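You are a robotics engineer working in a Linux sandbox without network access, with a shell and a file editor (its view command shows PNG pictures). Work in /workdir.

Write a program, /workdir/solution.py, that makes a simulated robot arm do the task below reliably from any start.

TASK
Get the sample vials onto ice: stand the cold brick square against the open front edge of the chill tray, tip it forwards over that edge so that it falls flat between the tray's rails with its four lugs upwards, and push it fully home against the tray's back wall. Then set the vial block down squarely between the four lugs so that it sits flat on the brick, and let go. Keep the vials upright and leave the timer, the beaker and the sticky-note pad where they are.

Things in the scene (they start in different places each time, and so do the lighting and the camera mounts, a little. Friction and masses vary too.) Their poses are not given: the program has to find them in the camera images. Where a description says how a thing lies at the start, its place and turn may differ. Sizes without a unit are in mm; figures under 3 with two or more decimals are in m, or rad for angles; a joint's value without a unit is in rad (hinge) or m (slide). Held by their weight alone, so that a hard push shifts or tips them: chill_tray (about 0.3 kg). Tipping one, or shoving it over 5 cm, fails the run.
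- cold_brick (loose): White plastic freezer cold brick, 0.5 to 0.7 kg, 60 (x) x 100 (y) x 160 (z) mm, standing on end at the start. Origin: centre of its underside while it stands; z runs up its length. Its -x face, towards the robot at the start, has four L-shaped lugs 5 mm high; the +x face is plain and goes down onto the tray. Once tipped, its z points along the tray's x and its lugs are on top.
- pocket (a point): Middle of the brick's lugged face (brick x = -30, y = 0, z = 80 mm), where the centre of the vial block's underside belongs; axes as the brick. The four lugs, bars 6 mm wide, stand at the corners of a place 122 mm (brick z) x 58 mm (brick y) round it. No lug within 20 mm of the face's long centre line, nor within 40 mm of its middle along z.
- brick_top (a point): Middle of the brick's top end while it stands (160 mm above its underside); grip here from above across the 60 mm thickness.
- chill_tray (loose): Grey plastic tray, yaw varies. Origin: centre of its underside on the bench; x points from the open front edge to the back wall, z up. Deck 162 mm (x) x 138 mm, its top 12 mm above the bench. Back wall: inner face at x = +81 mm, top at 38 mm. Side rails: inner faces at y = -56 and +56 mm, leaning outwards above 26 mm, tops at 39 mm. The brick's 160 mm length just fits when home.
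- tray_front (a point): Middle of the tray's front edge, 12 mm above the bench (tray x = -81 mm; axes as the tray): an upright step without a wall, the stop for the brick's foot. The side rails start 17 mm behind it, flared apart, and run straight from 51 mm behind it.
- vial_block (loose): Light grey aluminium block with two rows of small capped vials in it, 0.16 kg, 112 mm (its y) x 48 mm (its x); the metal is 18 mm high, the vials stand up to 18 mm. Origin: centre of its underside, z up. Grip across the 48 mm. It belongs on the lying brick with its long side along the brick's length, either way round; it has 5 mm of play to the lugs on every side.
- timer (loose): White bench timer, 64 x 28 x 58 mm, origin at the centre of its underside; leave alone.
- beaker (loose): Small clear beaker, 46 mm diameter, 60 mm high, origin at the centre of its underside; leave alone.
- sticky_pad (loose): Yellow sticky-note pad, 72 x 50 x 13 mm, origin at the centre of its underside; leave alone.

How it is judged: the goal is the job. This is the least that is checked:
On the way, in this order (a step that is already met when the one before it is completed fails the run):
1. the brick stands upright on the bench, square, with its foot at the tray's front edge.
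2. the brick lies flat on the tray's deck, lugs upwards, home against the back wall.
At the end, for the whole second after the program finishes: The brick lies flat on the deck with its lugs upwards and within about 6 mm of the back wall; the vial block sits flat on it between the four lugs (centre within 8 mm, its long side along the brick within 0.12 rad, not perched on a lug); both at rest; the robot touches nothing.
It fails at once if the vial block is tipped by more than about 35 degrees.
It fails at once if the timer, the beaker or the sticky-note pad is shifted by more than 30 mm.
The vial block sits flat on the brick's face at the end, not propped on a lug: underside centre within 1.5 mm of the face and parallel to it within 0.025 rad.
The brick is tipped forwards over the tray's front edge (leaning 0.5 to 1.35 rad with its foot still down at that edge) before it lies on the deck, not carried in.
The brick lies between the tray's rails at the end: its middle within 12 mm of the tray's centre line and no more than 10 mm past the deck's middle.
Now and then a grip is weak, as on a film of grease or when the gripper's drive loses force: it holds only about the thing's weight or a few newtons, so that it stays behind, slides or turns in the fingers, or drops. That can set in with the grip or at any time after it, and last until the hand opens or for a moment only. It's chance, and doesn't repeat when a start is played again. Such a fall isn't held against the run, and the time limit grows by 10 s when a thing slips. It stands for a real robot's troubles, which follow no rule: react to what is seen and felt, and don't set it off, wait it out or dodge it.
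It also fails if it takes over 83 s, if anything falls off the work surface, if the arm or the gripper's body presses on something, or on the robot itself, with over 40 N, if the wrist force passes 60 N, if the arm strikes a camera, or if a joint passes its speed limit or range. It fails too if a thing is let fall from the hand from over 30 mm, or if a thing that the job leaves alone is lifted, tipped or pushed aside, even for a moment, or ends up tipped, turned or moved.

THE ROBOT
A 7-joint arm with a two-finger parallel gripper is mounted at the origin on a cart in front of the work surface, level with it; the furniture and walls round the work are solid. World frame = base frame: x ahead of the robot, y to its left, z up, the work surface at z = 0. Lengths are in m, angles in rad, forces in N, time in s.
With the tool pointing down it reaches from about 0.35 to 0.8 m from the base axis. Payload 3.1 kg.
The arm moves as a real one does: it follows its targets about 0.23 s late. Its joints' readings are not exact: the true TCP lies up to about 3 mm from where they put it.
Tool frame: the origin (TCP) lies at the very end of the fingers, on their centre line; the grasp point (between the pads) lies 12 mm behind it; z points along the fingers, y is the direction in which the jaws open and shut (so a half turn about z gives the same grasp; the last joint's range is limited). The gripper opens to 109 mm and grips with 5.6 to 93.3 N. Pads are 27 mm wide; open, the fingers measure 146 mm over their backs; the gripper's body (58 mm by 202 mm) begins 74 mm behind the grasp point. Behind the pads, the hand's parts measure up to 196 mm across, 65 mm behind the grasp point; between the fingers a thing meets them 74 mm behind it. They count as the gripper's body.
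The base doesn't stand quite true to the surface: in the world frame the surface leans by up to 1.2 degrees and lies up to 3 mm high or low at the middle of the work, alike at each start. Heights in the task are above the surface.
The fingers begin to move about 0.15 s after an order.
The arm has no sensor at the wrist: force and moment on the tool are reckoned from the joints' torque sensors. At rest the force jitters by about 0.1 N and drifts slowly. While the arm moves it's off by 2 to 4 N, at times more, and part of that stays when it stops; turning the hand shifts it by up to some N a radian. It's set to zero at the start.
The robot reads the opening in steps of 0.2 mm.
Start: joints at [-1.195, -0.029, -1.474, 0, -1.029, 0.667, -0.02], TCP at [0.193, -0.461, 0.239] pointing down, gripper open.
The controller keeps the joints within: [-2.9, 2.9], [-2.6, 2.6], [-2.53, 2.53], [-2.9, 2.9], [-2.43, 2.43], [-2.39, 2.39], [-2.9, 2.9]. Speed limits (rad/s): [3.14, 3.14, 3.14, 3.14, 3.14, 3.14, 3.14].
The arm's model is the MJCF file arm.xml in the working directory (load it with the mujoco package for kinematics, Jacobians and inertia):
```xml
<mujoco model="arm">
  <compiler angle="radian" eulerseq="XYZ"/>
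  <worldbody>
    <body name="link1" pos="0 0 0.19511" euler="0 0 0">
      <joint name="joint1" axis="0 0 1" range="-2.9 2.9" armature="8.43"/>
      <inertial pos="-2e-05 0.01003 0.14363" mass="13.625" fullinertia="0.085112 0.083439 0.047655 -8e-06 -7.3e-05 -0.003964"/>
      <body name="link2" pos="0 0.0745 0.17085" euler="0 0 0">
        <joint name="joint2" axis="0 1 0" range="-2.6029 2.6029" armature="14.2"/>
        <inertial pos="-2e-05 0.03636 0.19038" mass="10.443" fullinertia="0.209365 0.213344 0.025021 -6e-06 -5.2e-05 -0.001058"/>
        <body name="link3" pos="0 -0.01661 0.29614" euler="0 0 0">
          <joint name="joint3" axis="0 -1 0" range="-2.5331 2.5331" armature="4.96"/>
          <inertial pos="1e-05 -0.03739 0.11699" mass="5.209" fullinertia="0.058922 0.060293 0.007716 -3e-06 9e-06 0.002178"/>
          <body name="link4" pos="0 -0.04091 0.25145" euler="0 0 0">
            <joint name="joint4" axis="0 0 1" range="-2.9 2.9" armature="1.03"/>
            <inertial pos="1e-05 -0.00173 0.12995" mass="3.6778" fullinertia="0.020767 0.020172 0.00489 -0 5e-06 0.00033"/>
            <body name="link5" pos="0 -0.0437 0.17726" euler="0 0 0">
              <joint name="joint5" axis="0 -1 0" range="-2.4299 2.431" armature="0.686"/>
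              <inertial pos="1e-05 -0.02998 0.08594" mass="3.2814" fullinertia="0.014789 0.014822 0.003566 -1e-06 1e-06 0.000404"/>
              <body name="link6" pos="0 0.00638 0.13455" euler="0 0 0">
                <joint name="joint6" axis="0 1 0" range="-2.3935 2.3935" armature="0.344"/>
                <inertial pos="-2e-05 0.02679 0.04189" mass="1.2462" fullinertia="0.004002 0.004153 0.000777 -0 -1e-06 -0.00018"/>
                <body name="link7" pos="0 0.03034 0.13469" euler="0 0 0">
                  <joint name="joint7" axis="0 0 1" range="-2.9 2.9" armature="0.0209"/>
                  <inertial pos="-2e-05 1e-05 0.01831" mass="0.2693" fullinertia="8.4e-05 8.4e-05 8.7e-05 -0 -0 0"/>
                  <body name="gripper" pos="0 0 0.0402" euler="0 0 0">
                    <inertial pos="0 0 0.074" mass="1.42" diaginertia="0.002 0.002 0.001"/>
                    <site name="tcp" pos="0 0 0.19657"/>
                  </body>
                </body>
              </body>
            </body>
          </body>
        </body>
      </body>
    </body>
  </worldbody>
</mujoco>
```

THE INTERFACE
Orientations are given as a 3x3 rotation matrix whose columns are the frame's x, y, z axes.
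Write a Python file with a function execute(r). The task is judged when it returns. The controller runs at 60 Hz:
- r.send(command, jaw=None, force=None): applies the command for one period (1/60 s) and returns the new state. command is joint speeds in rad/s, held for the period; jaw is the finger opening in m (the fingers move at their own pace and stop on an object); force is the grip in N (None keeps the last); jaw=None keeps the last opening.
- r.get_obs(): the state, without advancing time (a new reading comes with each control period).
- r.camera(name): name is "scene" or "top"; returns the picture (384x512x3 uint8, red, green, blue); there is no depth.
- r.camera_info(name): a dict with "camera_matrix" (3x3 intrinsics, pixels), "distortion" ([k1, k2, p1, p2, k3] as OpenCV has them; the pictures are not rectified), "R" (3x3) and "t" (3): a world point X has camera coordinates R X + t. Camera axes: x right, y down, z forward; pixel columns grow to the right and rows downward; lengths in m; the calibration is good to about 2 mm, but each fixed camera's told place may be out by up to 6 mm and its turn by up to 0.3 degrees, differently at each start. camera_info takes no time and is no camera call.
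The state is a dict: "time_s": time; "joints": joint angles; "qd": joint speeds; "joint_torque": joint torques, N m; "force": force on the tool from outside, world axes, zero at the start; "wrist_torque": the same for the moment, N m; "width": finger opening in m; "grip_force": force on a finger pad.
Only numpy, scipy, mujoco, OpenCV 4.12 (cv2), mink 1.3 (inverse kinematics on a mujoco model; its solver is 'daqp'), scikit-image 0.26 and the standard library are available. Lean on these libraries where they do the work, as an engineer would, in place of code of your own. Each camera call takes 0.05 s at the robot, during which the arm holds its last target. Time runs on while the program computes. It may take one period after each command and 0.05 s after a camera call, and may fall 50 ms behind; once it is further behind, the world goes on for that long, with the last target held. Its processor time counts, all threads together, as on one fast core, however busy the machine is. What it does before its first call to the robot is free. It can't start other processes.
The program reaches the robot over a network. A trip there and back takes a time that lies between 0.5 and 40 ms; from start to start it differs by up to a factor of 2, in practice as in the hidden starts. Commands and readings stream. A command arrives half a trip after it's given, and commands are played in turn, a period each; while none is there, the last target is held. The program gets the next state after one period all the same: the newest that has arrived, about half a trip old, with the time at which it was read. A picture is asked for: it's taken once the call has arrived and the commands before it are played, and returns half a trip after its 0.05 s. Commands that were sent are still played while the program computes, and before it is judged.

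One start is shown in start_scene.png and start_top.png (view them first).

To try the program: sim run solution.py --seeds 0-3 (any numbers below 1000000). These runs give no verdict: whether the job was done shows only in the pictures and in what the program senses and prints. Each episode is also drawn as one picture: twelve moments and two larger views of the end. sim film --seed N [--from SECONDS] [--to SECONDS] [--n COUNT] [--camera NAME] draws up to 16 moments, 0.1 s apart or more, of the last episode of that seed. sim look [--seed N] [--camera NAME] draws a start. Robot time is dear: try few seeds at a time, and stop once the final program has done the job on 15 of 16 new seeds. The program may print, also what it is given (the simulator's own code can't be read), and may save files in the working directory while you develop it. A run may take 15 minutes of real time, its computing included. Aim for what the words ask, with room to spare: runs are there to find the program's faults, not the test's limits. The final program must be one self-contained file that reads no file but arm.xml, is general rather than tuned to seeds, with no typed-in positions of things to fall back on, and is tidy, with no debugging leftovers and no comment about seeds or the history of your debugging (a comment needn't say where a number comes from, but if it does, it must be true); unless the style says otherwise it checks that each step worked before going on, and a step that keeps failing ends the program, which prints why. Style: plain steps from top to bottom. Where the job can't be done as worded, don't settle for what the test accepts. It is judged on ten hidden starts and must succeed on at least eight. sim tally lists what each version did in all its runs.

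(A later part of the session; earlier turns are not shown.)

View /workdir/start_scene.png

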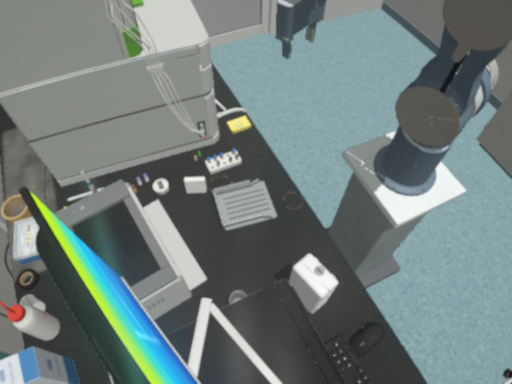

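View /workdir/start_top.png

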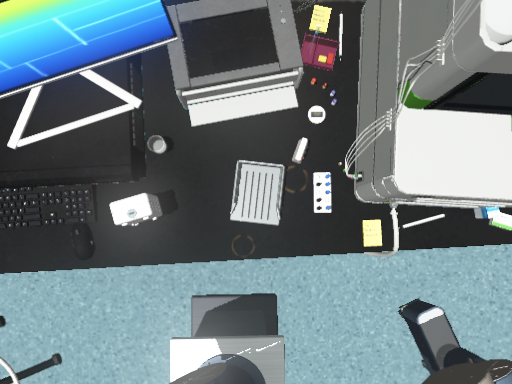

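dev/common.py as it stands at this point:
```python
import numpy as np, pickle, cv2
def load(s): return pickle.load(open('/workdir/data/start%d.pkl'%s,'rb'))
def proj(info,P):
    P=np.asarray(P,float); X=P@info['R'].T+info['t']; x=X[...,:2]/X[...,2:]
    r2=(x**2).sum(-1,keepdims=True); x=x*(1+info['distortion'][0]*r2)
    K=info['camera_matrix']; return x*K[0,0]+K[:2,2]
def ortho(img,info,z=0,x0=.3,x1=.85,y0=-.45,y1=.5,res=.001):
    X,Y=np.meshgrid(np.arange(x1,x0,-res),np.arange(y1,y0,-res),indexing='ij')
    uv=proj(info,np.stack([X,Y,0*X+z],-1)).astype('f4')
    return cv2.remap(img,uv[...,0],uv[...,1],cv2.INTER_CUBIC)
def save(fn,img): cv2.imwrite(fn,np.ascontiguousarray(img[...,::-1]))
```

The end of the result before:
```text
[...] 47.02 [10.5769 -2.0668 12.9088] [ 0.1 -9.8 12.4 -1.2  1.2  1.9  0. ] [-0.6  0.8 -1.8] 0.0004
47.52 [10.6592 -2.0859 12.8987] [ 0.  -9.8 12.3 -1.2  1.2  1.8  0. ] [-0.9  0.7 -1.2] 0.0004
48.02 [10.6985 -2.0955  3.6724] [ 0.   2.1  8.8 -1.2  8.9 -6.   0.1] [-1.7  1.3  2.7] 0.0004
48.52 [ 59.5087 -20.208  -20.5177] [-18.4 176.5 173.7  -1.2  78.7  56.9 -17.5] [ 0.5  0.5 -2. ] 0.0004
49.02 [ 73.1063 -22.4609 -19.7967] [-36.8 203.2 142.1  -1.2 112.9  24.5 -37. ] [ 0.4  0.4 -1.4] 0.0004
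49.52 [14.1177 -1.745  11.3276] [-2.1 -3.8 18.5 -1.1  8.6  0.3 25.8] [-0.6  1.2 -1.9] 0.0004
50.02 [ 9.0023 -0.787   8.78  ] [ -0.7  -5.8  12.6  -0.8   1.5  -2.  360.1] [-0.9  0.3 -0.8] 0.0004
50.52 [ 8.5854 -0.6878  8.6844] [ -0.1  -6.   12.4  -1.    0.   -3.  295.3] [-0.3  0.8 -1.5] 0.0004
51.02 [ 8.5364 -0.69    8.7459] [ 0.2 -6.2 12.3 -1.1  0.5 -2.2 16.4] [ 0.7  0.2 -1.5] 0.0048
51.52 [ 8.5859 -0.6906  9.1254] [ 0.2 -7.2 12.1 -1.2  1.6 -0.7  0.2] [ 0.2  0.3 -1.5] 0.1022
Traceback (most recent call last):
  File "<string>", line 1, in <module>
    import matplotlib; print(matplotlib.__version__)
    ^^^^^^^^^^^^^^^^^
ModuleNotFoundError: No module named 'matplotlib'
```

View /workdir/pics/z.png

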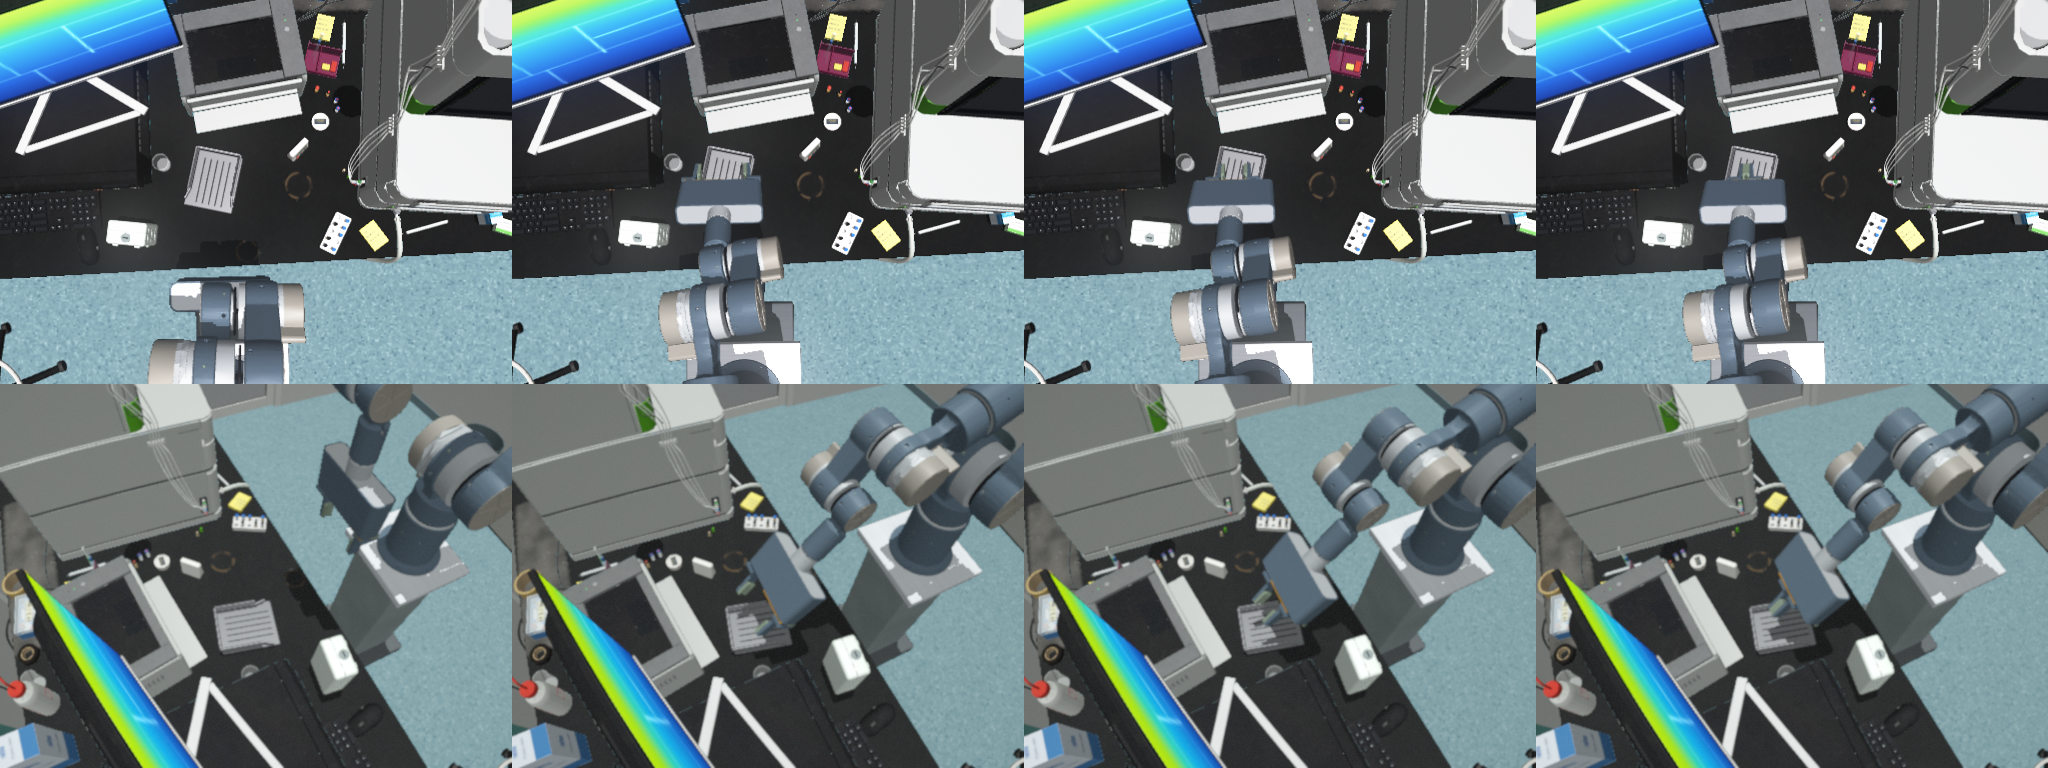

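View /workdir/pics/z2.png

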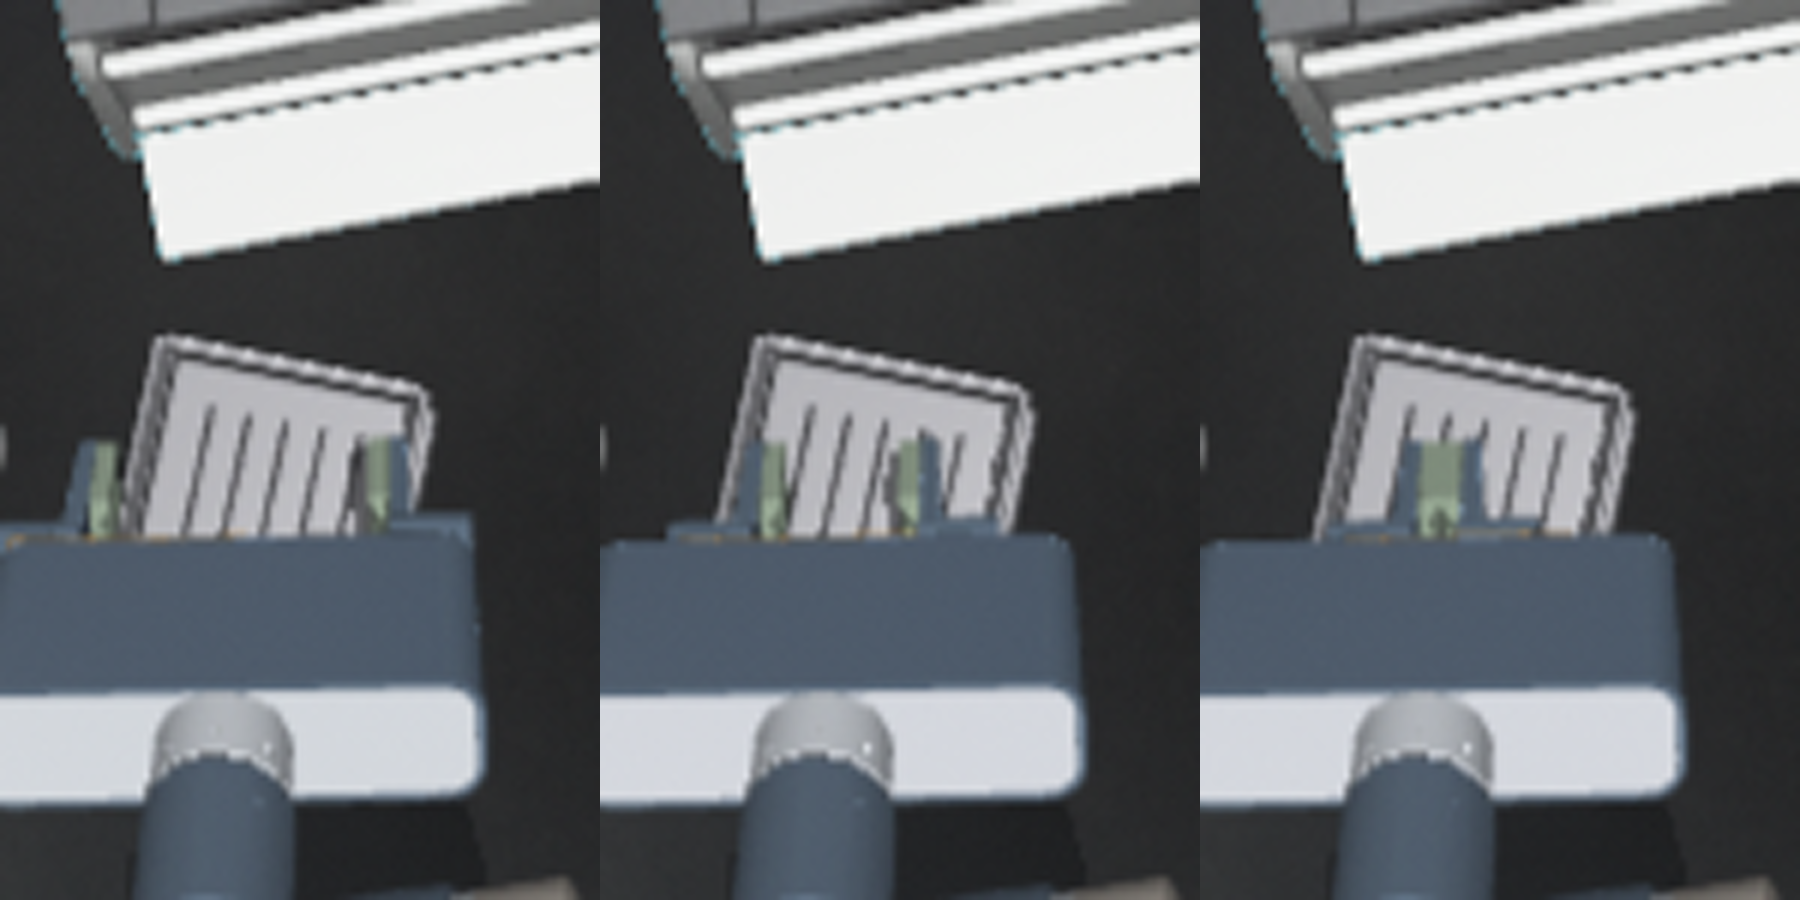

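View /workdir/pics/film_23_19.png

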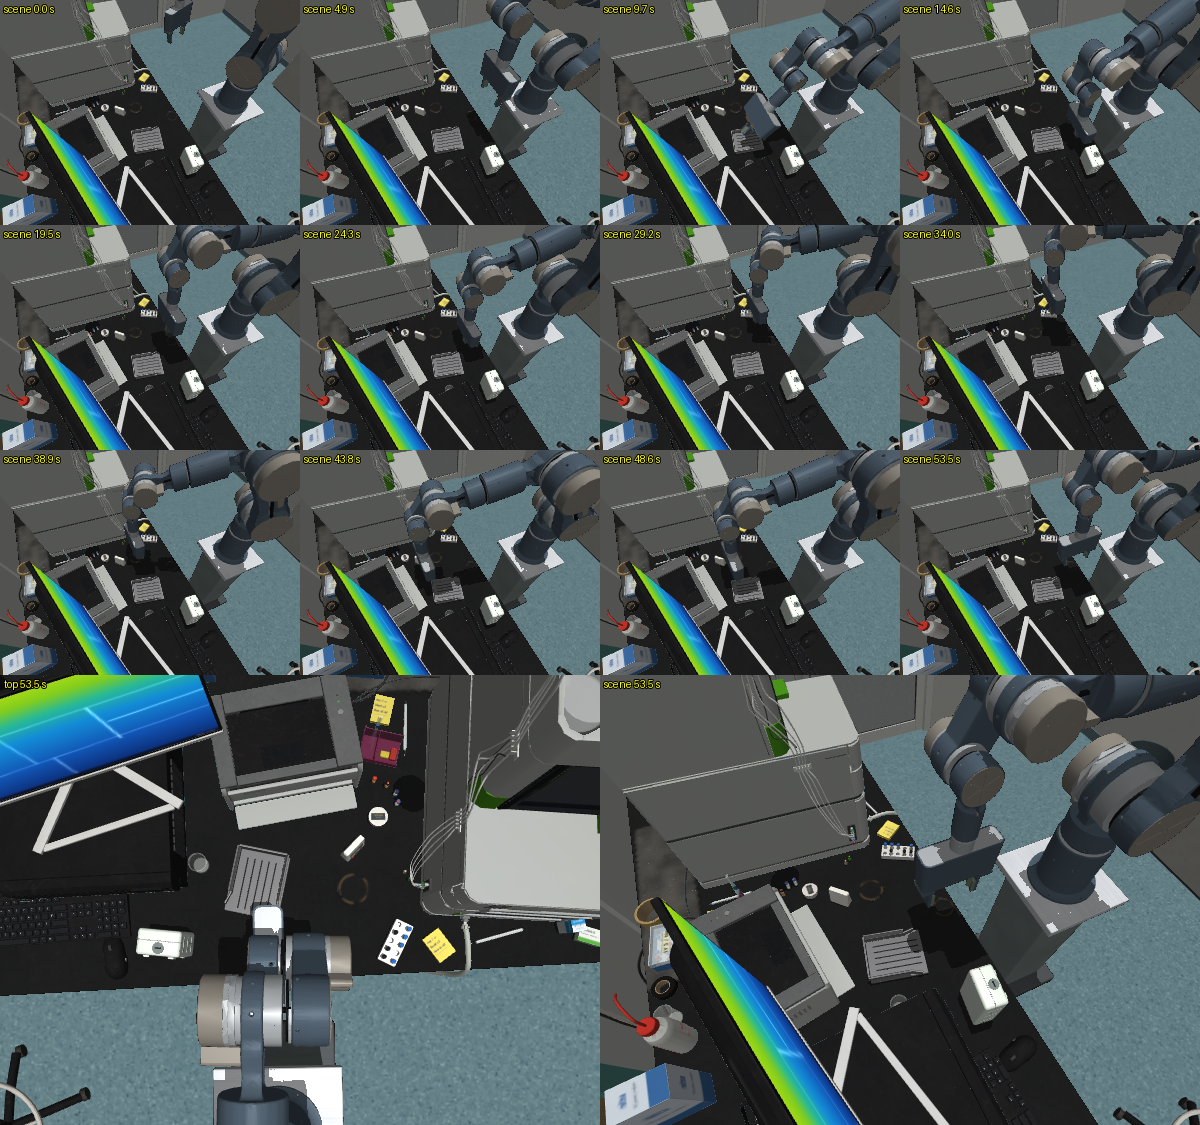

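```bash
cd /workdir/dev; python - <<'E'
from common import *
d=pickle.load(open('../data/exp1.pkl','rb')); L=d['log']
g=lambda k:np.array([l[k] for l in L])
t=g('time_s'); np.set_printoptions(precision=2,suppress=True,linewidth=200)
q0=np.array([-1.195, -0.029, -1.474, 0, -1.029, 0.667, -0.02])
J,Q,F,P,W=g('joints'),g('qc'),g('force'),g('pm'),g('width')
for i in range(0,50,2): print('%.3f'%t[i],((J[i]-q0)*1000),(Q[i]-q0)*1000,F[i])
for a,b in ((7.5,9.5),(14,16.5),(21.5,24),(51,52)):
    m=(t>a)&(t<b); print(F[m].std(0),np.diff(F[m],axis=0).std(0)/1.414,P[m].std(0)*1000)
for T in (17.02,24.7,32.4,40.02,47.8):
  i0=np.searchsorted(t,T)
  print()
  for i in range(i0-14,i0+16,2): print('%.3f'%t[i],P[i]*1000,F[i])
print(W[(t>7.2)&(t<8)]*1000)
m=(t>8.3)&(t<9); print(W[m]*1000, g('grip_force')[m])
# lag
for lag in range(8,20):
    e=(J-(Q[np.maximum(np.arange(len(Q))-lag,0)]+q0-Q[0])); print(lag,e[60:].std(0)*1000)
E
```

```text
0.017 [ -0.01   7.08 -12.22   1.34  -2.55   0.05   0.01] [ -0.02   7.14 -12.32   1.33  -2.58   0.06   0.  ] [0.06 0.18 0.15]
0.050 [  0.01   7.12 -12.3    1.34  -2.59   0.07   0.01] [ -0.02   7.14 -12.32   1.33  -2.58   0.06   0.  ] [0.24 0.5  0.04]
0.083 [ -0.     7.32 -12.57   1.37  -2.7    0.13  -0.  ] [ -0.02   7.14 -12.32   1.33  -2.58   0.06   0.  ] [ 0.42  0.52 -0.58]
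0.117 [ -0.02   7.48 -12.74   1.39  -2.77   0.18  -0.  ] [ -0.02   7.14 -12.32   1.33  -2.58   0.06   0.  ] [ 0.24  0.63 -0.83]
0.150 [ -0.03   7.44 -12.71   1.39  -2.74   0.17   0.01] [ -0.02   7.14 -12.32   1.33  -2.58   0.06   0.  ] [ 0.14  0.68 -0.5 ]
0.183 [  0.01   7.29 -12.5    1.36  -2.66   0.12  -0.  ] [ -0.02   7.14 -12.32   1.33  -2.58   0.06   0.  ] [ 0.25  1.14 -0.13]
0.217 [ -0.     7.15 -12.34   1.35  -2.6    0.08   0.01] [ -0.02   7.14 -12.32   1.33  -2.58   0.06   0.  ] [ 0.53  1.25 -0.08]
0.250 [ -0.01   7.15 -12.35   1.32  -2.61   0.09   0.  ] [ -0.02   7.14 -12.32   1.33  -2.58   0.06   0.  ] [ 0.91  1.25 -0.43]
0.283 [ -0.02   7.29 -12.52   1.36  -2.68   0.13  -0.  ] [ -0.02   7.14 -12.32   1.33  -2.58   0.06   0.  ] [ 0.52  1.44 -0.47]
0.417 [ -0.01   7.2  -12.41   1.35  -2.62   0.1    0.  ] [ -0.02   7.13 -12.32   1.33  -2.58   0.06   0.  ] [ 0.54  1.04 -0.29]
0.450 [ -0.     7.19 -12.39   1.34  -2.62   0.1   -0.  ] [  0.12   6.99 -12.43   1.33  -2.64   0.02  -0.05] [ 0.64  1.07 -0.49]
0.483 [ -0.01   7.27 -12.49   1.38  -2.67   0.12   0.01] [  0.62   6.48 -12.84   1.33  -2.88  -0.14  -0.25] [ 0.53  0.96 -0.58]
0.517 [ -0.01   7.36 -12.62   1.37  -2.71   0.15   0.01] [  1.7    5.39 -13.73   1.34  -3.38  -0.49  -0.67] [ 0.5   1.02 -0.72]
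0.550 [ -0.02   7.37 -12.62   1.38  -2.7    0.14   0.01] [  3.52   3.55 -15.22   1.35  -4.22  -1.07  -1.37] [ 0.35  1.39 -0.38]
0.583 [ -0.01   7.32 -12.54   1.37  -2.67   0.13   0.01] [  6.22   0.82 -17.43   1.36  -5.48  -1.93  -2.41] [ 0.32  1.42 -0.54]
0.617 [  0.01   7.13 -12.53   1.33  -2.62   0.05   0.01] [  9.95  -2.92 -20.45   1.37  -7.19  -3.1   -3.8 ] [ 0.4   1.37 -0.64]
0.650 [  0.26   6.54 -12.79   1.25  -2.64   0.03  -0.22] [ 14.78  -7.71 -24.31   1.39  -9.39  -4.59  -5.58] [-0.37  0.92 -1.04]
0.683 [  1.06   5.25 -13.06   1.24  -2.86   0.2   -0.72] [ 20.81 -13.61 -29.03   1.42 -12.09  -6.42  -7.74] [-0.44  0.57 -2.04]
0.717 [  2.57   3.08 -13.11   1.27  -3.32  -0.26  -1.41] [ 28.09 -20.61 -34.61   1.44 -15.31  -8.56 -10.26] [-0.23  1.12 -2.44]
0.750 [  4.81  -0.06 -12.97   1.22  -4.06  -1.25  -2.34] [ 36.68 -28.7  -41.     1.48 -19.04 -11.   -13.12] [ 0.43  1.47 -2.07]
0.783 [  7.83  -4.26 -13.25   1.1   -5.    -2.6   -3.53] [ 46.59 -37.8  -48.14   1.51 -23.24 -13.72 -16.27] [ 0.61  1.04 -1.81]
0.817 [ 11.85  -9.34 -14.5    0.83  -6.38  -4.14  -4.98] [ 57.85 -47.85 -55.95   1.55 -27.89 -16.66 -19.65] [ 0.23  1.11 -0.61]
0.850 [ 16.86 -15.11 -17.02   0.59  -8.4   -5.75  -6.75] [ 70.46 -58.73 -64.32   1.59 -32.93 -19.79 -23.21] [ 0.71 -0.46 -1.39]
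0.883 [ 22.93 -21.55 -20.85   0.46 -11.09  -7.45  -8.8 ] [ 84.39 -70.32 -73.13   1.63 -38.33 -23.05 -26.87] [-0.74  0.98 -0.99]
0.917 [ 30.18 -28.74 -25.78   0.44 -14.35  -9.27 -11.09] [ 99.61 -82.49 -82.25   1.67 -44.02 -26.39 -30.56] [ 0.31 -0.32 -0.8 ]
[0.26 0.26 0.35] [0.1  0.09 0.11] [0.07 0.04 0.2 ]
[0.49 0.41 0.54] [0.14 0.13 0.16] [0.11 0.02 5.81]
[0.44 0.48 0.43] [0.15 0.14 0.14] [0.11 0.02 5.81]
[0.17 0.16 0.16] [0.11 0.12 0.13] [0.02 0.   0.11]

16.792 [441.69  81.32   1.31] [-0.8   1.34 -0.69]
16.825 [441.71  81.32   1.05] [-1.29  1.5  -0.3 ]
16.858 [441.71  81.32   0.78] [-1.54  1.47 -0.62]
16.892 [441.71  81.33   0.52] [-1.02  1.18 -0.4 ]
16.925 [441.72  81.33   0.24] [-0.76  1.18 -0.01]
16.958 [441.71  81.33  -0.01] [-0.88  1.18  4.16]
16.992 [441.73  81.32   0.04] [-1.89  1.04  2.45]
17.025 [441.73  81.33  -0.06] [-1.66  0.82  8.9 ]
17.058 [441.76  81.32  -0.03] [-2.48  0.66  7.43]
17.092 [441.74  81.33  -0.1 ] [-2.85  0.9  13.73]
17.125 [441.75  81.32  -0.1 ] [-3.45  0.66 13.97]
17.158 [441.75  81.31  -0.11] [-3.5   0.7  14.98]
17.192 [441.75  81.32  -0.13] [-3.42  0.81 16.51]
17.225 [441.75  81.32  -0.11] [-3.56  0.77 15.23]
17.258 [441.75  81.32  -0.09] [-3.21  0.76 13.53]

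24.475 [441.47 -62.46   3.15] [ 0.29  0.66 -1.64]
24.508 [441.47 -62.46   2.88] [ 0.21  0.65 -1.42]
24.542 [441.48 -62.47   2.62] [ 0.45  0.74 -1.17]
24.575 [441.49 -62.47   2.35] [ 0.36  1.2  -1.3 ]
24.608 [441.5  -62.46   2.09] [ 0.38  0.91 -1.45]
24.642 [441.5  -62.47   1.81] [ 0.56  1.05 -1.54]
24.675 [441.5  -62.47   1.62] [0.24 1.   4.34]
24.708 [441.52 -62.48   1.68] [-0.3   1.34  1.48]
24.742 [441.5  -62.47   1.57] [-0.68  1.07  8.62]
24.775 [441.52 -62.48   1.59] [-1.41  1.67  7.43]
24.808 [441.51 -62.49   1.55] [-1.9   1.71 11.43]
24.842 [441.52 -62.47   1.52] [-2.32  1.68 14.53]
24.875 [441.54 -62.48   1.53] [-2.49  1.86 13.94]
24.908 [441.52 -62.47   1.52] [-2.46  1.83 15.52]
24.942 [441.54 -62.48   1.53] [-2.65  1.86 15.13]

32.175 [ 440.08 -215.93    3.7 ] [ 1.2   1.2  -1.47]
32.208 [ 440.07 -215.94    3.43] [ 0.64  1.29 -0.32]
32.242 [ 440.09 -215.95    3.41] [-0.19  1.88  2.66]
32.275 [ 440.09 -215.93    3.37] [-0.79  1.95  4.52]
32.308 [ 440.1  -215.95    3.36] [-1.45  2.15  6.15]
32.342 [ 440.1  -215.95    3.31] [-1.81  2.41 11.93]
32.375 [ 440.11 -215.96    3.32] [-2.5   2.63 10.07]
32.408 [ 440.09 -215.94    3.29] [-2.75  2.73 12.56]
32.442 [ 440.1  -215.95    3.29] [-3.33  2.65 15.32]
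32.475 [ 440.11 -215.95    3.3 ] [-3.15  2.64 13.62]
32.508 [ 440.11 -215.95    3.3 ] [-3.25  2.73 12.52]
32.542 [ 440.1  -215.95    3.33] [-2.75  2.53  9.98]
32.575 [ 440.09 -215.94    3.4 ] [-1.57  1.28  2.35]
32.608 [ 440.04 -215.9     3.59] [-0.23  0.23 -2.21]
32.642 [ 439.61 -215.68    4.14] [-1.02  0.88 -1.96]

39.792 [ 580.28 -214.61    4.52] [-0.03  0.62 -0.03]
39.825 [ 580.29 -214.63    4.47] [-0.41  1.2   2.91]
39.858 [ 580.3  -214.62    4.48] [-0.58  1.44  1.82]
39.892 [ 580.31 -214.62    4.41] [-1.12  1.29  7.12]
39.925 [ 580.31 -214.64    4.41] [-1.36  1.42  6.3 ]
39.958 [ 580.3  -214.63    4.38] [-2.08  1.49  9.15]
39.992 [ 580.31 -214.63    4.36] [-2.27  1.42 11.31]
40.025 [ 580.31 -214.63    4.36] [-2.69  1.7  11.54]
40.058 [ 580.32 -214.63    4.34] [-3.    1.95 13.86]
40.092 [ 580.32 -214.63    4.34] [-3.17  1.97 13.91]
40.125 [ 580.3  -214.63    4.33] [-2.97  1.98 13.41]
40.158 [ 580.31 -214.63    4.33] [-3.03  2.13 13.9 ]
40.192 [ 580.32 -214.63    4.36] [-2.91  1.79 12.01]
40.225 [ 580.31 -214.63    4.41] [-1.72  1.3   6.66]
40.258 [ 580.29 -214.62    4.51] [0.26 0.57 0.33]

47.575 [680.66 -92.08   4.22] [-1.19  0.96 -1.36]
47.608 [680.66 -92.08   3.95] [-1.08  0.96 -0.79]
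47.642 [680.67 -92.08   3.77] [-1.23  1.22  4.25]
47.675 [680.7  -92.11   3.85] [-1.57  1.58  0.51]
47.708 [680.69 -92.1    3.75] [-1.77  1.29  5.09]
47.742 [680.7  -92.1    3.77] [-2.49  1.89  4.32]
47.775 [680.72 -92.1    3.73] [-2.86  2.19  7.7 ]
47.808 [680.71 -92.11   3.72] [-3.41  2.27  8.24]
47.842 [680.71 -92.09   3.69] [-3.57  1.97  9.95]
47.875 [680.71 -92.1    3.69] [-3.58  2.01 10.22]
47.908 [680.7  -92.11   3.7 ] [-3.5   2.03  9.77]
47.942 [680.72 -92.11   3.71] [-3.65  2.04 10.37]
47.975 [680.71 -92.11   3.72] [-3.25  1.83  8.72]
48.008 [680.7  -92.1    3.76] [-2.33  1.47  5.09]
48.042 [680.69 -92.1    3.86] [-1.02  1.1   0.19]
[109.44 109.44 109.44 109.44 109.44 109.44 109.44 109.44 109.44 108.56 107.04 105.08 102.46  99.84  96.79  93.74  90.69  87.42  84.15  80.88  77.61  74.34  71.07  67.58  64.31  60.82  57.77  55.37
  53.85  52.76  51.88  51.45  51.01  50.58  50.58  50.36  50.14  50.14  50.14  50.14  50.14  50.14  49.92  49.92  49.92  49.92  49.92]
[49.92 49.92 49.92 49.92 49.92 49.92 49.92 49.92 49.92 49.27 47.74 45.56 43.16 40.33 37.5  34.44 31.39 28.12 24.85 21.58 18.31 14.82 11.55  8.28  5.89  4.14  2.83  1.96  1.53  1.09  0.65  0.44  0.44
  0.44  0.44  0.44  0.44  0.44  0.44  0.44  0.44] [0. 0. 0. 0. 0. 0. 0. 0. 0. 0. 0. 0. 0. 0. 0. 0. 0. 0. 0. 0. 0. 0. 0. 0. 0. 0. 0. 0. 0. 0. 0. 0. 0. 0. 0. 0. 0. 0. 0. 0. 0.]
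8 [11.51 14.55 13.2   2.53 11.12 12.73 19.97]
9 [ 9.35 11.69 10.76  2.12  9.15 10.5  16.37]
10 [ 7.2   8.86  8.37  1.71  7.21  8.32 12.85]
11 [5.11 6.12 6.09 1.32 5.37 6.26 9.47]
12 [3.21 3.7  4.1  0.96 3.76 4.47 6.51]
13 [2.12 2.69 3.09 0.69 2.82 3.44 4.79]
14 [2.95 4.25 3.89 0.63 3.21 3.83 5.6 ]
15 [4.8  6.8  5.8  0.83 4.6  5.33 8.24]
16 [ 6.89  9.58  8.06  1.17  6.36  7.29 11.5 ]
17 [ 9.05 12.42 10.44  1.55  8.26  9.42 14.97]
18 [11.24 15.3  12.88  1.95 10.22 11.63 18.55]
19 [13.45 18.19 15.34  2.36 12.21 13.87 22.16]
```

```bash
cd /workdir/dev; cat > vis.py <<'E'
import numpy as np, cv2, itertools
from scipy.optimize import least_squares
from scipy.spatial.transform import Rotation
from scipy.ndimage import map_coordinates
BENCH_R = Rotation.from_rotvec([-0.0115, -0.0076, 0]).as_matrix()
BENCH_T = np.array([0, 0, -0.0026])
def rz(a): return Rotation.from_euler('z',a).as_matrix()
def at(pose,pts): return np.asarray(pts,float)@rz(pose[2]).T+[pose[0],pose[1],0]
def box(x,y,z0,z1): return np.array(list(itertools.product((-x/2,x/2),(-y/2,y/2),(z0,z1))))
class Cam:
    def __init__(s,info):
        s.K=info['camera_matrix']; s.k1=info['distortion'][0]; s.R=info['R']@BENCH_R; s.t=info['R']@BENCH_T+info['t']
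    def project(s,P):
        X=np.asarray(P)@s.R.T+s.t; x=X[...,:2]/X[...,2:]
        return x*(1+s.k1*(x**2).sum(-1,keepdims=True))*np.diag(s.K)[:2]+s.K[:2,2]
    def sample(s,img,P):
        uv=s.project(P).astype('f4'); return cv2.remap(img,uv[...,0],uv[...,1],cv2.INTER_LINEAR)
def search(cam,mask,size,z,yaws):
    res=.004
    X,Y=np.meshgrid(np.arange(.28,.86,res),np.arange(-.5,.5,res),indexing='ij')
    m=cam.sample(mask,np.dstack([X,Y,0*X+z])); best=(-9,None)
    n=int(np.hypot(*size)/2/res)+4; u,v=np.mgrid[-n:n+1,-n:n+1]*res
    for a in yaws:
        d=np.maximum(abs(u*np.cos(a)+v*np.sin(a))-size[0]/2,abs(v*np.cos(a)-u*np.sin(a))-size[1]/2)
        i=d<0; o=(d>0)&(d<.012)
        sc=cv2.filter2D(m,-1,(i/i.sum()-o/o.sum()).astype('f4'))
        k=np.unravel_index(sc.argmax(),sc.shape)
        if sc[k]>best[0]: best=(sc[k],np.array([X[k],Y[k],a]))
    return best
def fit(cam,gray,corners,pose,dbg=None):
    for reach in (4,3,2.5):
        uv=cam.project(at(pose,corners)); h=cv2.convexHull(uv.astype('f4'),returnPoints=False)[:,0]
        P=[];N=[]
        for i,j in zip(h,np.roll(h,-1)):
            d=uv[j]-uv[i]; L=np.linalg.norm(d)
            for s in np.arange(2.5,L-2.5,1.):
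                P.append(corners[i]+(corners[j]-corners[i])*s/L); N.append([d[1]/L,-d[0]/L])
        P=np.array(P);N=np.array(N); p=cam.project(at(pose,P))
        s=np.arange(-reach,reach+.01,.25); q=p[:,None]+N[:,None]*s[:,None]
        prof=map_coordinates(gray,[q[...,1],q[...,0]],order=1)
        g=np.maximum(-np.diff(prof,axis=1),0)**2; ok=(prof[:,-1]<.6*prof.max(1))
        off=(g*(s[1:]-.125)).sum(1)/(g.sum(1)+1e-9); e=p+N*off[:,None]
        f=lambda x:((e-cam.project(at(x,P)))*N).sum(1)[ok]-x[3]
        o=least_squares(f,[*pose,0],loss='cauchy',f_scale=.3,x_scale=[.002,.002,.03,1]); pose=o.x[:3]
    if dbg is not None: dbg.append((e[ok],uv[h]))
    return pose,o.x[3],np.mean(abs(o.fun)<.6)*ok.mean()
TRAY=np.vstack([box(.162,.138,0,.012),box(.117,.134,0,.039)+[.0285,0,0]])
BRICK=box(.06,.1,0,.16); BLOCK=box(.112,.048,0,.018)
def masks(img):
    f=img.astype('f4'); g=f.min(2); neutral=f.max(2)-g<.2*f.max(2)
    return g*neutral, (g>75)*neutral*np.float32(1), np.clip((g-130)/80,0,1)*neutral
E
cat > t1.py <<'E'
from common import *
from vis import *
import time
np.set_printoptions(precision=4,suppress=True,linewidth=200)
tiles=[];acc={};out={}
for s in range(20):
    d=load(s); img=d['top'][0]; cam=Cam(d['top_info']); g,m,w=masks(img); dbg=[]
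    g=img.min(2).astype('f4')
    t=time.time(); row=[]
    for nm,mask,size,z,C in (('tray',m,(.17,.138),.02,TRAY),('brick',w,(.06,.1),.16,BRICK),('block',m,(.112,.048),.018,BLOCK)):
        sc,p=search(cam,mask,size,z,np.arange(-1.5,1.6,.1)); p2,dil,q=fit(cam,g,C,p,dbg)
        sc2=Cam(d['scene_info']); p3,dil3,q3=fit(sc2,d['scene'][0].min(2).astype('f4'),C,p2)
        print(s,nm,'%.2f'%sc,p2,'%.2f %.2f'%(dil,q),'| scene',((p3-p2)*1000).round(1),'%.2f %.2f'%(dil3,q3))
        out[s,nm]=p2
        u,v=np.mgrid[.11:-.11:-.0004,.1:-.1:-.0004]
        acc.setdefault(nm,[]).append(cam.sample(img,at(p2,np.dstack([u,v,0*u+{'tray':.012,'brick':.16,'block':.018}[nm]]))))
save('../pics/z.png',np.hstack([np.mean(a,0).astype('u1') for a in acc.values()]))
pickle.dump(out,open('../data/poses.pkl','wb'))
E
python t1.py
```

View /workdir/pics/z.png

```text
0 tray 0.87 [ 0.6422 -0.0752 -0.2451] -0.27 0.99 | scene [-9.6 -2.1  3.1] -0.37 0.73
0 brick 0.80 [ 0.4316 -0.2869  0.0917] -0.54 0.81 | scene [-9.   0.6  4.9] -0.66 0.57
0 block 0.75 [ 0.4863  0.2275 -0.4338] -0.08 1.00 | scene [-12.4  -1.7   4.7] -0.00 0.94
1 tray 0.95 [0.5492 0.0292 0.0057] -0.27 0.99 | scene [ 7.2 -5.6 -0.6] -0.49 0.95
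1 brick 0.85 [ 0.5501 -0.173   0.3053] -0.21 0.85 | scene [  9.7  -3.8 -11.5] -0.63 1.00
1 block 0.76 [ 0.551   0.1692 -0.2659] -0.12 1.00 | scene [ 7.9 -7.2 12.4] 0.06 0.74
2 tray 0.87 [ 0.6163  0.0044 -0.2041] -0.31 0.97 | scene [-6.9  5.5  1.4] -0.40 0.79
2 brick 0.88 [ 0.4967 -0.1366 -0.1699] -0.30 0.85 | scene [-4.5  8.6 13. ] -0.47 0.90
2 block 0.75 [ 0.4399  0.2617 -0.198 ] -0.21 0.90 | scene [-6.   2.6  5.3] 0.08 0.96
3 tray 0.89 [ 0.6075 -0.0403 -0.0631] -0.17 1.00 | scene [1.9 3.1 9.3] -0.13 0.91
3 brick 0.83 [ 0.5191 -0.1955 -0.0914] -0.37 0.83 | scene [  1.2   2.2 -13.2] -0.02 0.80
3 block 0.79 [ 0.5117  0.1364 -0.1429] -0.04 0.98 | scene [2.6 2.1 1.2] -0.22 0.90
4 tray 0.90 [ 0.5169 -0.0334 -0.0657] -0.32 1.00 | scene [ 0.3 -6.9  7.9] -0.35 0.92
4 brick 0.93 [ 0.4146  0.274  -0.0232] -0.71 0.76 | scene [ 0.4 -3.3  5.6] -0.54 0.93
4 block 0.78 [ 0.5023 -0.2036 -0.1348] -0.02 1.00 | scene [  5.5 -10.2  11.3] -0.47 0.90
5 tray 0.92 [ 0.576  -0.0876 -0.1124] -0.35 0.99 | scene [ 4.3 -5.5 19.2] -0.12 0.91
5 brick 0.84 [ 0.4427  0.2105 -0.5291] -0.35 0.79 | scene [  2.7  -2.6 -14.4] -0.45 0.87
5 block 0.75 [ 0.5116 -0.2585 -0.3751] -0.10 1.00 | scene [-0.1 -6.6 -0.9] -0.56 0.90
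6 tray 0.87 [ 0.6083  0.0688 -0.0603] -0.28 0.97 | scene [3.  0.6 4.2] -0.13 0.92
6 brick 0.87 [ 0.4539  0.2648 -0.1601] -0.50 0.79 | scene [4.8 1.9 3.5] -0.48 0.90
6 block 0.76 [ 0.4708 -0.1554  0.3574] 0.08 1.00 | scene [ 2.4 -0.6  2.2] -0.20 0.89
7 tray 0.89 [ 0.5916 -0.0448 -0.1349] -0.30 0.99 | scene [-6.5  1.1 13.7] -0.19 0.83
7 brick 0.88 [ 0.4655 -0.2998  0.0439] 0.07 0.69 | scene [ -6.    5.6 -12. ] -0.51 0.61
7 block 0.76 [ 0.5088  0.1679 -0.3648] -0.05 0.99 | scene [-5.   0.1  0.6] -0.34 0.79
8 tray 0.85 [ 0.606  -0.0407  0.1437] -0.19 1.00 | scene [ 5.1 -1.1 -0.8] -0.35 0.93
8 brick 0.90 [ 0.4109  0.2134 -0.0868] -0.61 0.82 | scene [7.8 0.8 3.3] -0.60 0.80
8 block 0.78 [ 0.4658 -0.2012 -0.0864] 0.01 0.98 | scene [ 7.8 -2.  -0.9] -0.37 0.84
9 tray 0.86 [0.6091 0.0455 0.1336] -0.26 0.97 | scene [-11.8   1.    6.2] -0.40 0.93
9 brick 0.85 [0.4781 0.2276 0.185 ] -0.59 0.77 | scene [-11.1   0.9   2.8] -0.49 0.96
9 block 0.79 [ 0.4501 -0.1961 -0.0702] -0.05 1.00 | scene [-7.9 -0.2  9.1] -0.48 0.90
10 tray 0.88 [ 0.6126  0.0595 -0.1765] -0.32 0.98 | scene [-0.6  0.3  8.1] -0.05 0.94
10 brick 0.81 [ 0.4353  0.2128 -0.1922] -0.70 0.75 | scene [  0.8   2.5 -16.1] -0.49 0.90
10 block 0.76 [ 0.4486 -0.2495 -0.2558] -0.13 0.98 | scene [ 0.6  0.1 -7.1] -0.19 0.88
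11 tray 0.83 [ 0.5619 -0.013  -0.2337] -0.30 0.99 | scene [ 2.4 -2.7  1.5] -0.29 0.74
11 brick 0.84 [ 0.4291  0.2146 -0.5404] -0.37 0.78 | scene [ 3.7 -0.9 -6.6] -0.59 0.86
11 block 0.74 [ 0.5559 -0.2433 -0.1586] -0.10 1.00 | scene [ 2.7 -1.6 13.5] 0.24 0.90
12 tray 0.87 [ 0.6018  0.0934 -0.1671] -0.34 0.97 | scene [-0.7 -6.7  9.8] -0.22 0.92
12 brick 0.84 [ 0.5662 -0.1471 -0.167 ] -0.24 0.85 | scene [ -0.4  -4.4 -13.1] -0.37 0.56
12 block 0.78 [0.436  0.1687 0.1953] -0.07 0.96 | scene [-2.3 -7.6  1.5] 0.03 0.88
13 tray 0.89 [ 0.639  -0.0112 -0.122 ] -0.26 1.00 | scene [-7.9 -3.  10.3] -0.02 0.93
13 brick 0.88 [ 0.4831 -0.1404 -0.3245] -0.13 0.86 | scene [-7.5 -1.   6.4] -0.23 0.74
13 block 0.75 [0.4578 0.1664 0.1878] -0.11 0.96 | scene [-8.1 -3.2 -2.2] 0.02 0.98
14 tray 0.88 [ 0.5347  0.0067 -0.1514] -0.18 0.97 | scene [ 2.5 -2.7  4.7] -0.35 0.72
14 brick 0.89 [ 0.4726 -0.2325  0.3421] -0.20 0.87 | scene [  4.2  -0.  -19.7] -0.63 0.78
14 block 0.73 [0.4648 0.208  0.3429] -0.12 0.99 | scene [ 1.4 -4.5 -3.9] 0.18 0.85
15 tray 0.87 [ 0.5707 -0.0576 -0.1206] -0.22 1.00 | scene [-1.7 -3.   8.8] -0.19 0.91
15 brick 0.85 [0.4239 0.2584 0.0931] -0.12 0.71 | scene [ 0.4 -0.7  5.1] -0.57 0.84
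15 block 0.80 [ 0.4642 -0.1713 -0.1037] 0.02 1.00 | scene [-0.1 -2.5  0.5] -0.45 0.89
16 tray 0.88 [ 0.6253 -0.1359 -0.0782] -0.32 1.00 | scene [ 3.8 -8.2 -0.8] 0.11 0.58
16 brick 0.85 [ 0.4384 -0.2819  0.115 ] -0.12 0.76 | scene [ 7.8 15.3 -5. ] -0.69 0.64
16 block 0.76 [ 0.5299  0.0881 -0.333 ] 0.03 1.00 | scene [7.5 8.8 0.5] -0.32 0.87
17 tray 0.88 [ 0.5911 -0.0141 -0.0775] -0.31 1.00 | scene [ 8.7 -3.3 13.9] -0.12 0.94
17 brick 0.85 [0.4352 0.2792 0.3315] -0.67 0.72 | scene [ 7.5 -1.6 30.7] -0.47 0.80
17 block 0.78 [ 0.5245 -0.209   0.313 ] -0.15 0.97 | scene [10.6 -4.5  8.4] -0.26 0.85
18 tray 0.91 [ 0.5061 -0.0493 -0.2083] -0.30 0.98 | scene [-1.2 -3.7  1.5] -0.35 0.94
18 brick 0.83 [0.4836 0.2179 0.1259] -0.53 0.75 | scene [ 0.2 -1.9  3.8] -0.58 0.94
18 block 0.77 [ 0.5046 -0.2113  0.1376] -0.07 1.00 | scene [-1.4 -3.9 -0.7] -0.32 0.89
19 tray 0.89 [ 0.6101  0.0497 -0.2181] -0.39 0.96 | scene [-7.5 -8.9 13.6] -0.08 0.90
19 brick 0.84 [ 0.4657  0.2595 -0.1108] -0.18 0.74 | scene [-7.2 -4.9 -0.4] -0.47 0.94
19 block 0.78 [ 0.4564 -0.2919 -0.4732] -0.19 1.00 | scene [ -6.4 -12.4   9.8] -0.28 0.91
```

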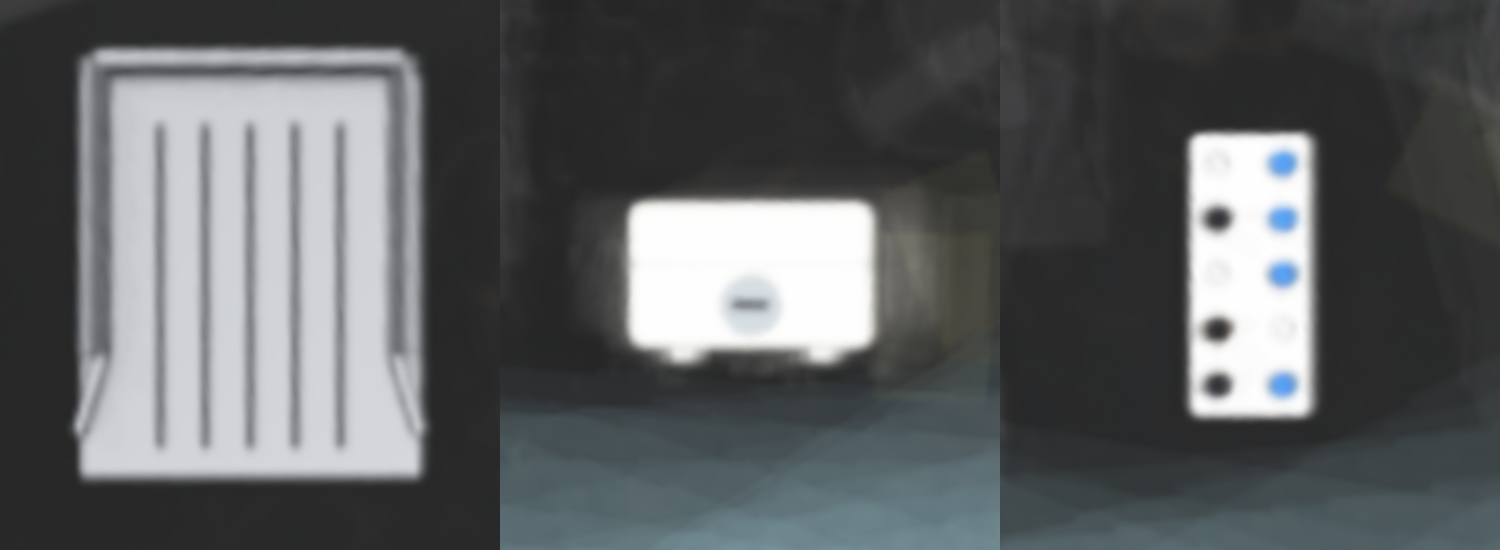

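```bash
cd /workdir/dev; python - <<'E'
from common import *
from vis import *
d=load(1)
def enh(i): return np.clip((i.astype('f4')/255)**.5*400-60,0,255).astype('u1')
a=cv2.resize(enh(np.mean(d['top'],0))[60:240,40:200],None,fx=5,fy=5,interpolation=cv2.INTER_CUBIC)
b=cv2.resize(enh(np.mean(d['scene'],0))[204:384,180:380],None,fx=5,fy=5,interpolation=cv2.INTER_CUBIC)
save('../pics/z.png',np.hstack([a,b]))
E
```

View /workdir/pics/z.png

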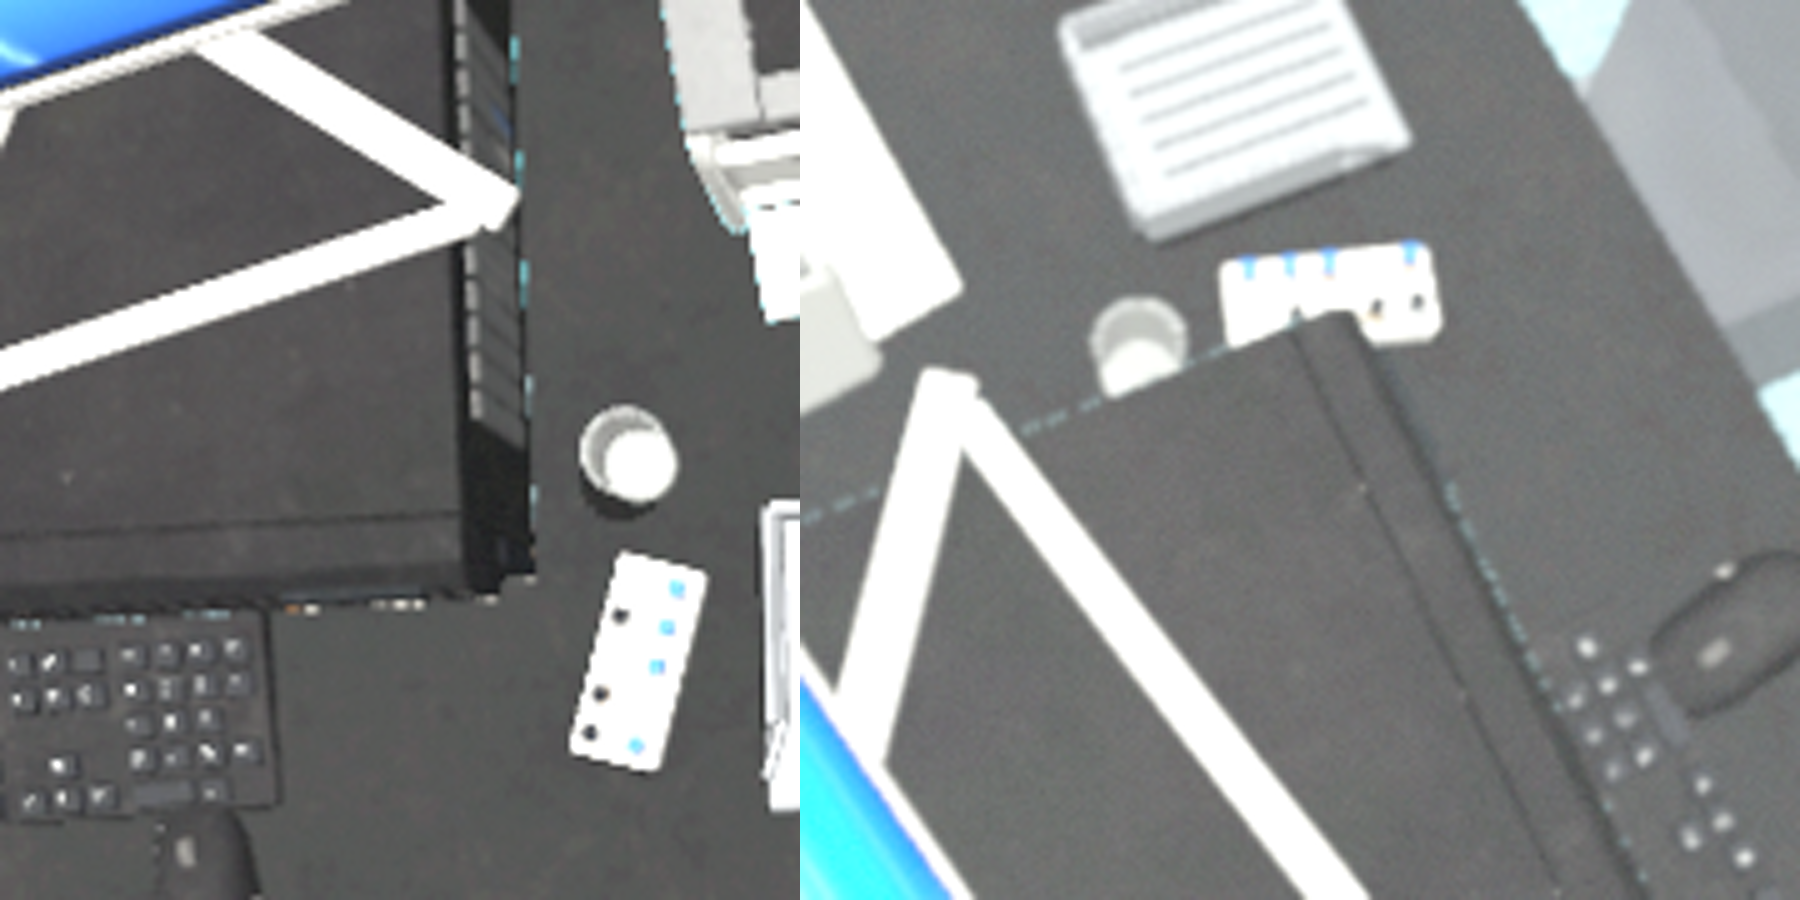

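```bash
cd /workdir/dev; python - <<'E'
from common import *
from vis import *
d=load(1); a,b=Cam(d['top_info']),Cam(d['scene_info'])
for pa,pb in [((465,590),(1358,312)),((520,195),(925,368))]:
  ua=np.array(pa)/5+[40,60]-.4; ub=(np.array(pb)-[800,0])/5+[180,204]-.4
  o=least_squares(lambda X:np.r_[a.project(X)-ua,b.project(X)-ub],[.6,.2,.1]); print(o.x,o.fun)
for u in [(535,572),(500,595),(300,610)]:
  o=least_squares(lambda X:a.project([*X,0])-(np.array(u)/5+[40,60]-.4),[.6,.2]); print(o.x)
P=pickle.load(open('../data/poses.pkl','rb'))
for s in range(20):
    t,k,br=P[s,'tray'],P[s,'block'],P[s,'brick']
    c=at(k,box(.058,.202,0,0)); f=(at(k,box(.027,.048,0,0))-[*t[:2],0])@rz(t[2])
    bb=(at(br,box(.06,.1,0,0))-[*t[:2],0])@rz(t[2])
    print(s,'body corner',c[np.argmax(c[:,1]+c[:,0]*.5)][:2].round(3),'block-tray gap',(abs(f[:,1]).min()-.069).round(3),f[:,0].max().round(3),'brick gap',(abs(bb[:,1]).min()-.069).round(3),bb[:,0].max().round(3),'front',at(t,[-.081,0,0])[:2].round(3))
E
```

```text
[0.58270445 0.22352849 0.17875711] [ 1.14334153 -1.81650863  1.93289261  0.31867826]
[0.77052102 0.18918119 0.21032979] [ 0.92211352 -2.21628968  2.10285445  0.23345104]
[0.6026739  0.22715596]
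[0.59016373 0.24683345]
[0.58390445 0.35869532]
0 body corner [0.555 0.307] block-tray gap 0.161 -0.207 brick gap 0.13 -0.108 front [ 0.564 -0.056]
1 body corner [0.605 0.259] block-tray gap 0.044 0.022 brick gap 0.077 0.043 front [0.468 0.029]
2 body corner [0.488 0.355] block-tray gap 0.123 -0.211 brick gap 0.042 -0.057 front [0.537 0.021]
3 body corner [0.555 0.232] block-tray gap 0.076 -0.091 brick gap 0.041 -0.047 front [ 0.527 -0.035]
4 body corner [ 0.545 -0.107] block-tray gap 0.077 0.012 brick gap 0.18 -0.09 front [ 0.436 -0.028]
5 body corner [ 0.576 -0.175] block-tray gap 0.081 -0.026 brick gap 0.154 -0.118 front [ 0.496 -0.079]
6 body corner [ 0.463 -0.051] block-tray gap 0.136 -0.102 brick gap 0.065 -0.131 front [0.527 0.074]
7 body corner [0.572 0.252] block-tray gap 0.104 -0.092 brick gap 0.146 -0.052 front [ 0.511 -0.034]
8 body corner [ 0.503 -0.103] block-tray gap 0.043 -0.143 brick gap 0.155 -0.116 front [ 0.526 -0.052]
9 body corner [ 0.486 -0.097] block-tray gap 0.123 -0.172 brick gap 0.077 -0.073 front [0.529 0.035]
10 body corner [ 0.502 -0.159] block-tray gap 0.239 -0.092 brick gap 0.0 -0.171 front [0.533 0.074]
11 body corner [ 0.601 -0.148] block-tray gap 0.131 0.063 brick gap 0.065 -0.138 front [0.483 0.006]
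12 body corner [0.445 0.273] block-tray gap -0.05 -0.155 brick gap 0.124 0.035 front [0.522 0.107]
13 body corner [0.467 0.271] block-tray gap 0.058 -0.181 brick gap 0.023 -0.1 front [ 0.559 -0.001]
14 body corner [0.458 0.313] block-tray gap 0.092 -0.076 brick gap 0.119 0.025 front [0.455 0.019]
15 body corner [ 0.503 -0.074] block-tray gap 0.033 -0.078 brick gap 0.172 -0.144 front [ 0.49  -0.048]
16 body corner [0.59  0.174] block-tray gap 0.12 -0.094 brick gap 0.036 -0.136 front [ 0.545 -0.13 ]
17 body corner [ 0.521 -0.104] block-tray gap 0.103 -0.03 brick gap 0.153 -0.131 front [ 0.51  -0.008]
18 body corner [ 0.519 -0.107] block-tray gap 0.063 0.053 brick gap 0.131 -0.033 front [ 0.427 -0.033]
19 body corner [ 0.477 -0.189] block-tray gap 0.271 -0.057 brick gap 0.052 -0.151 front [0.531 0.067]
```

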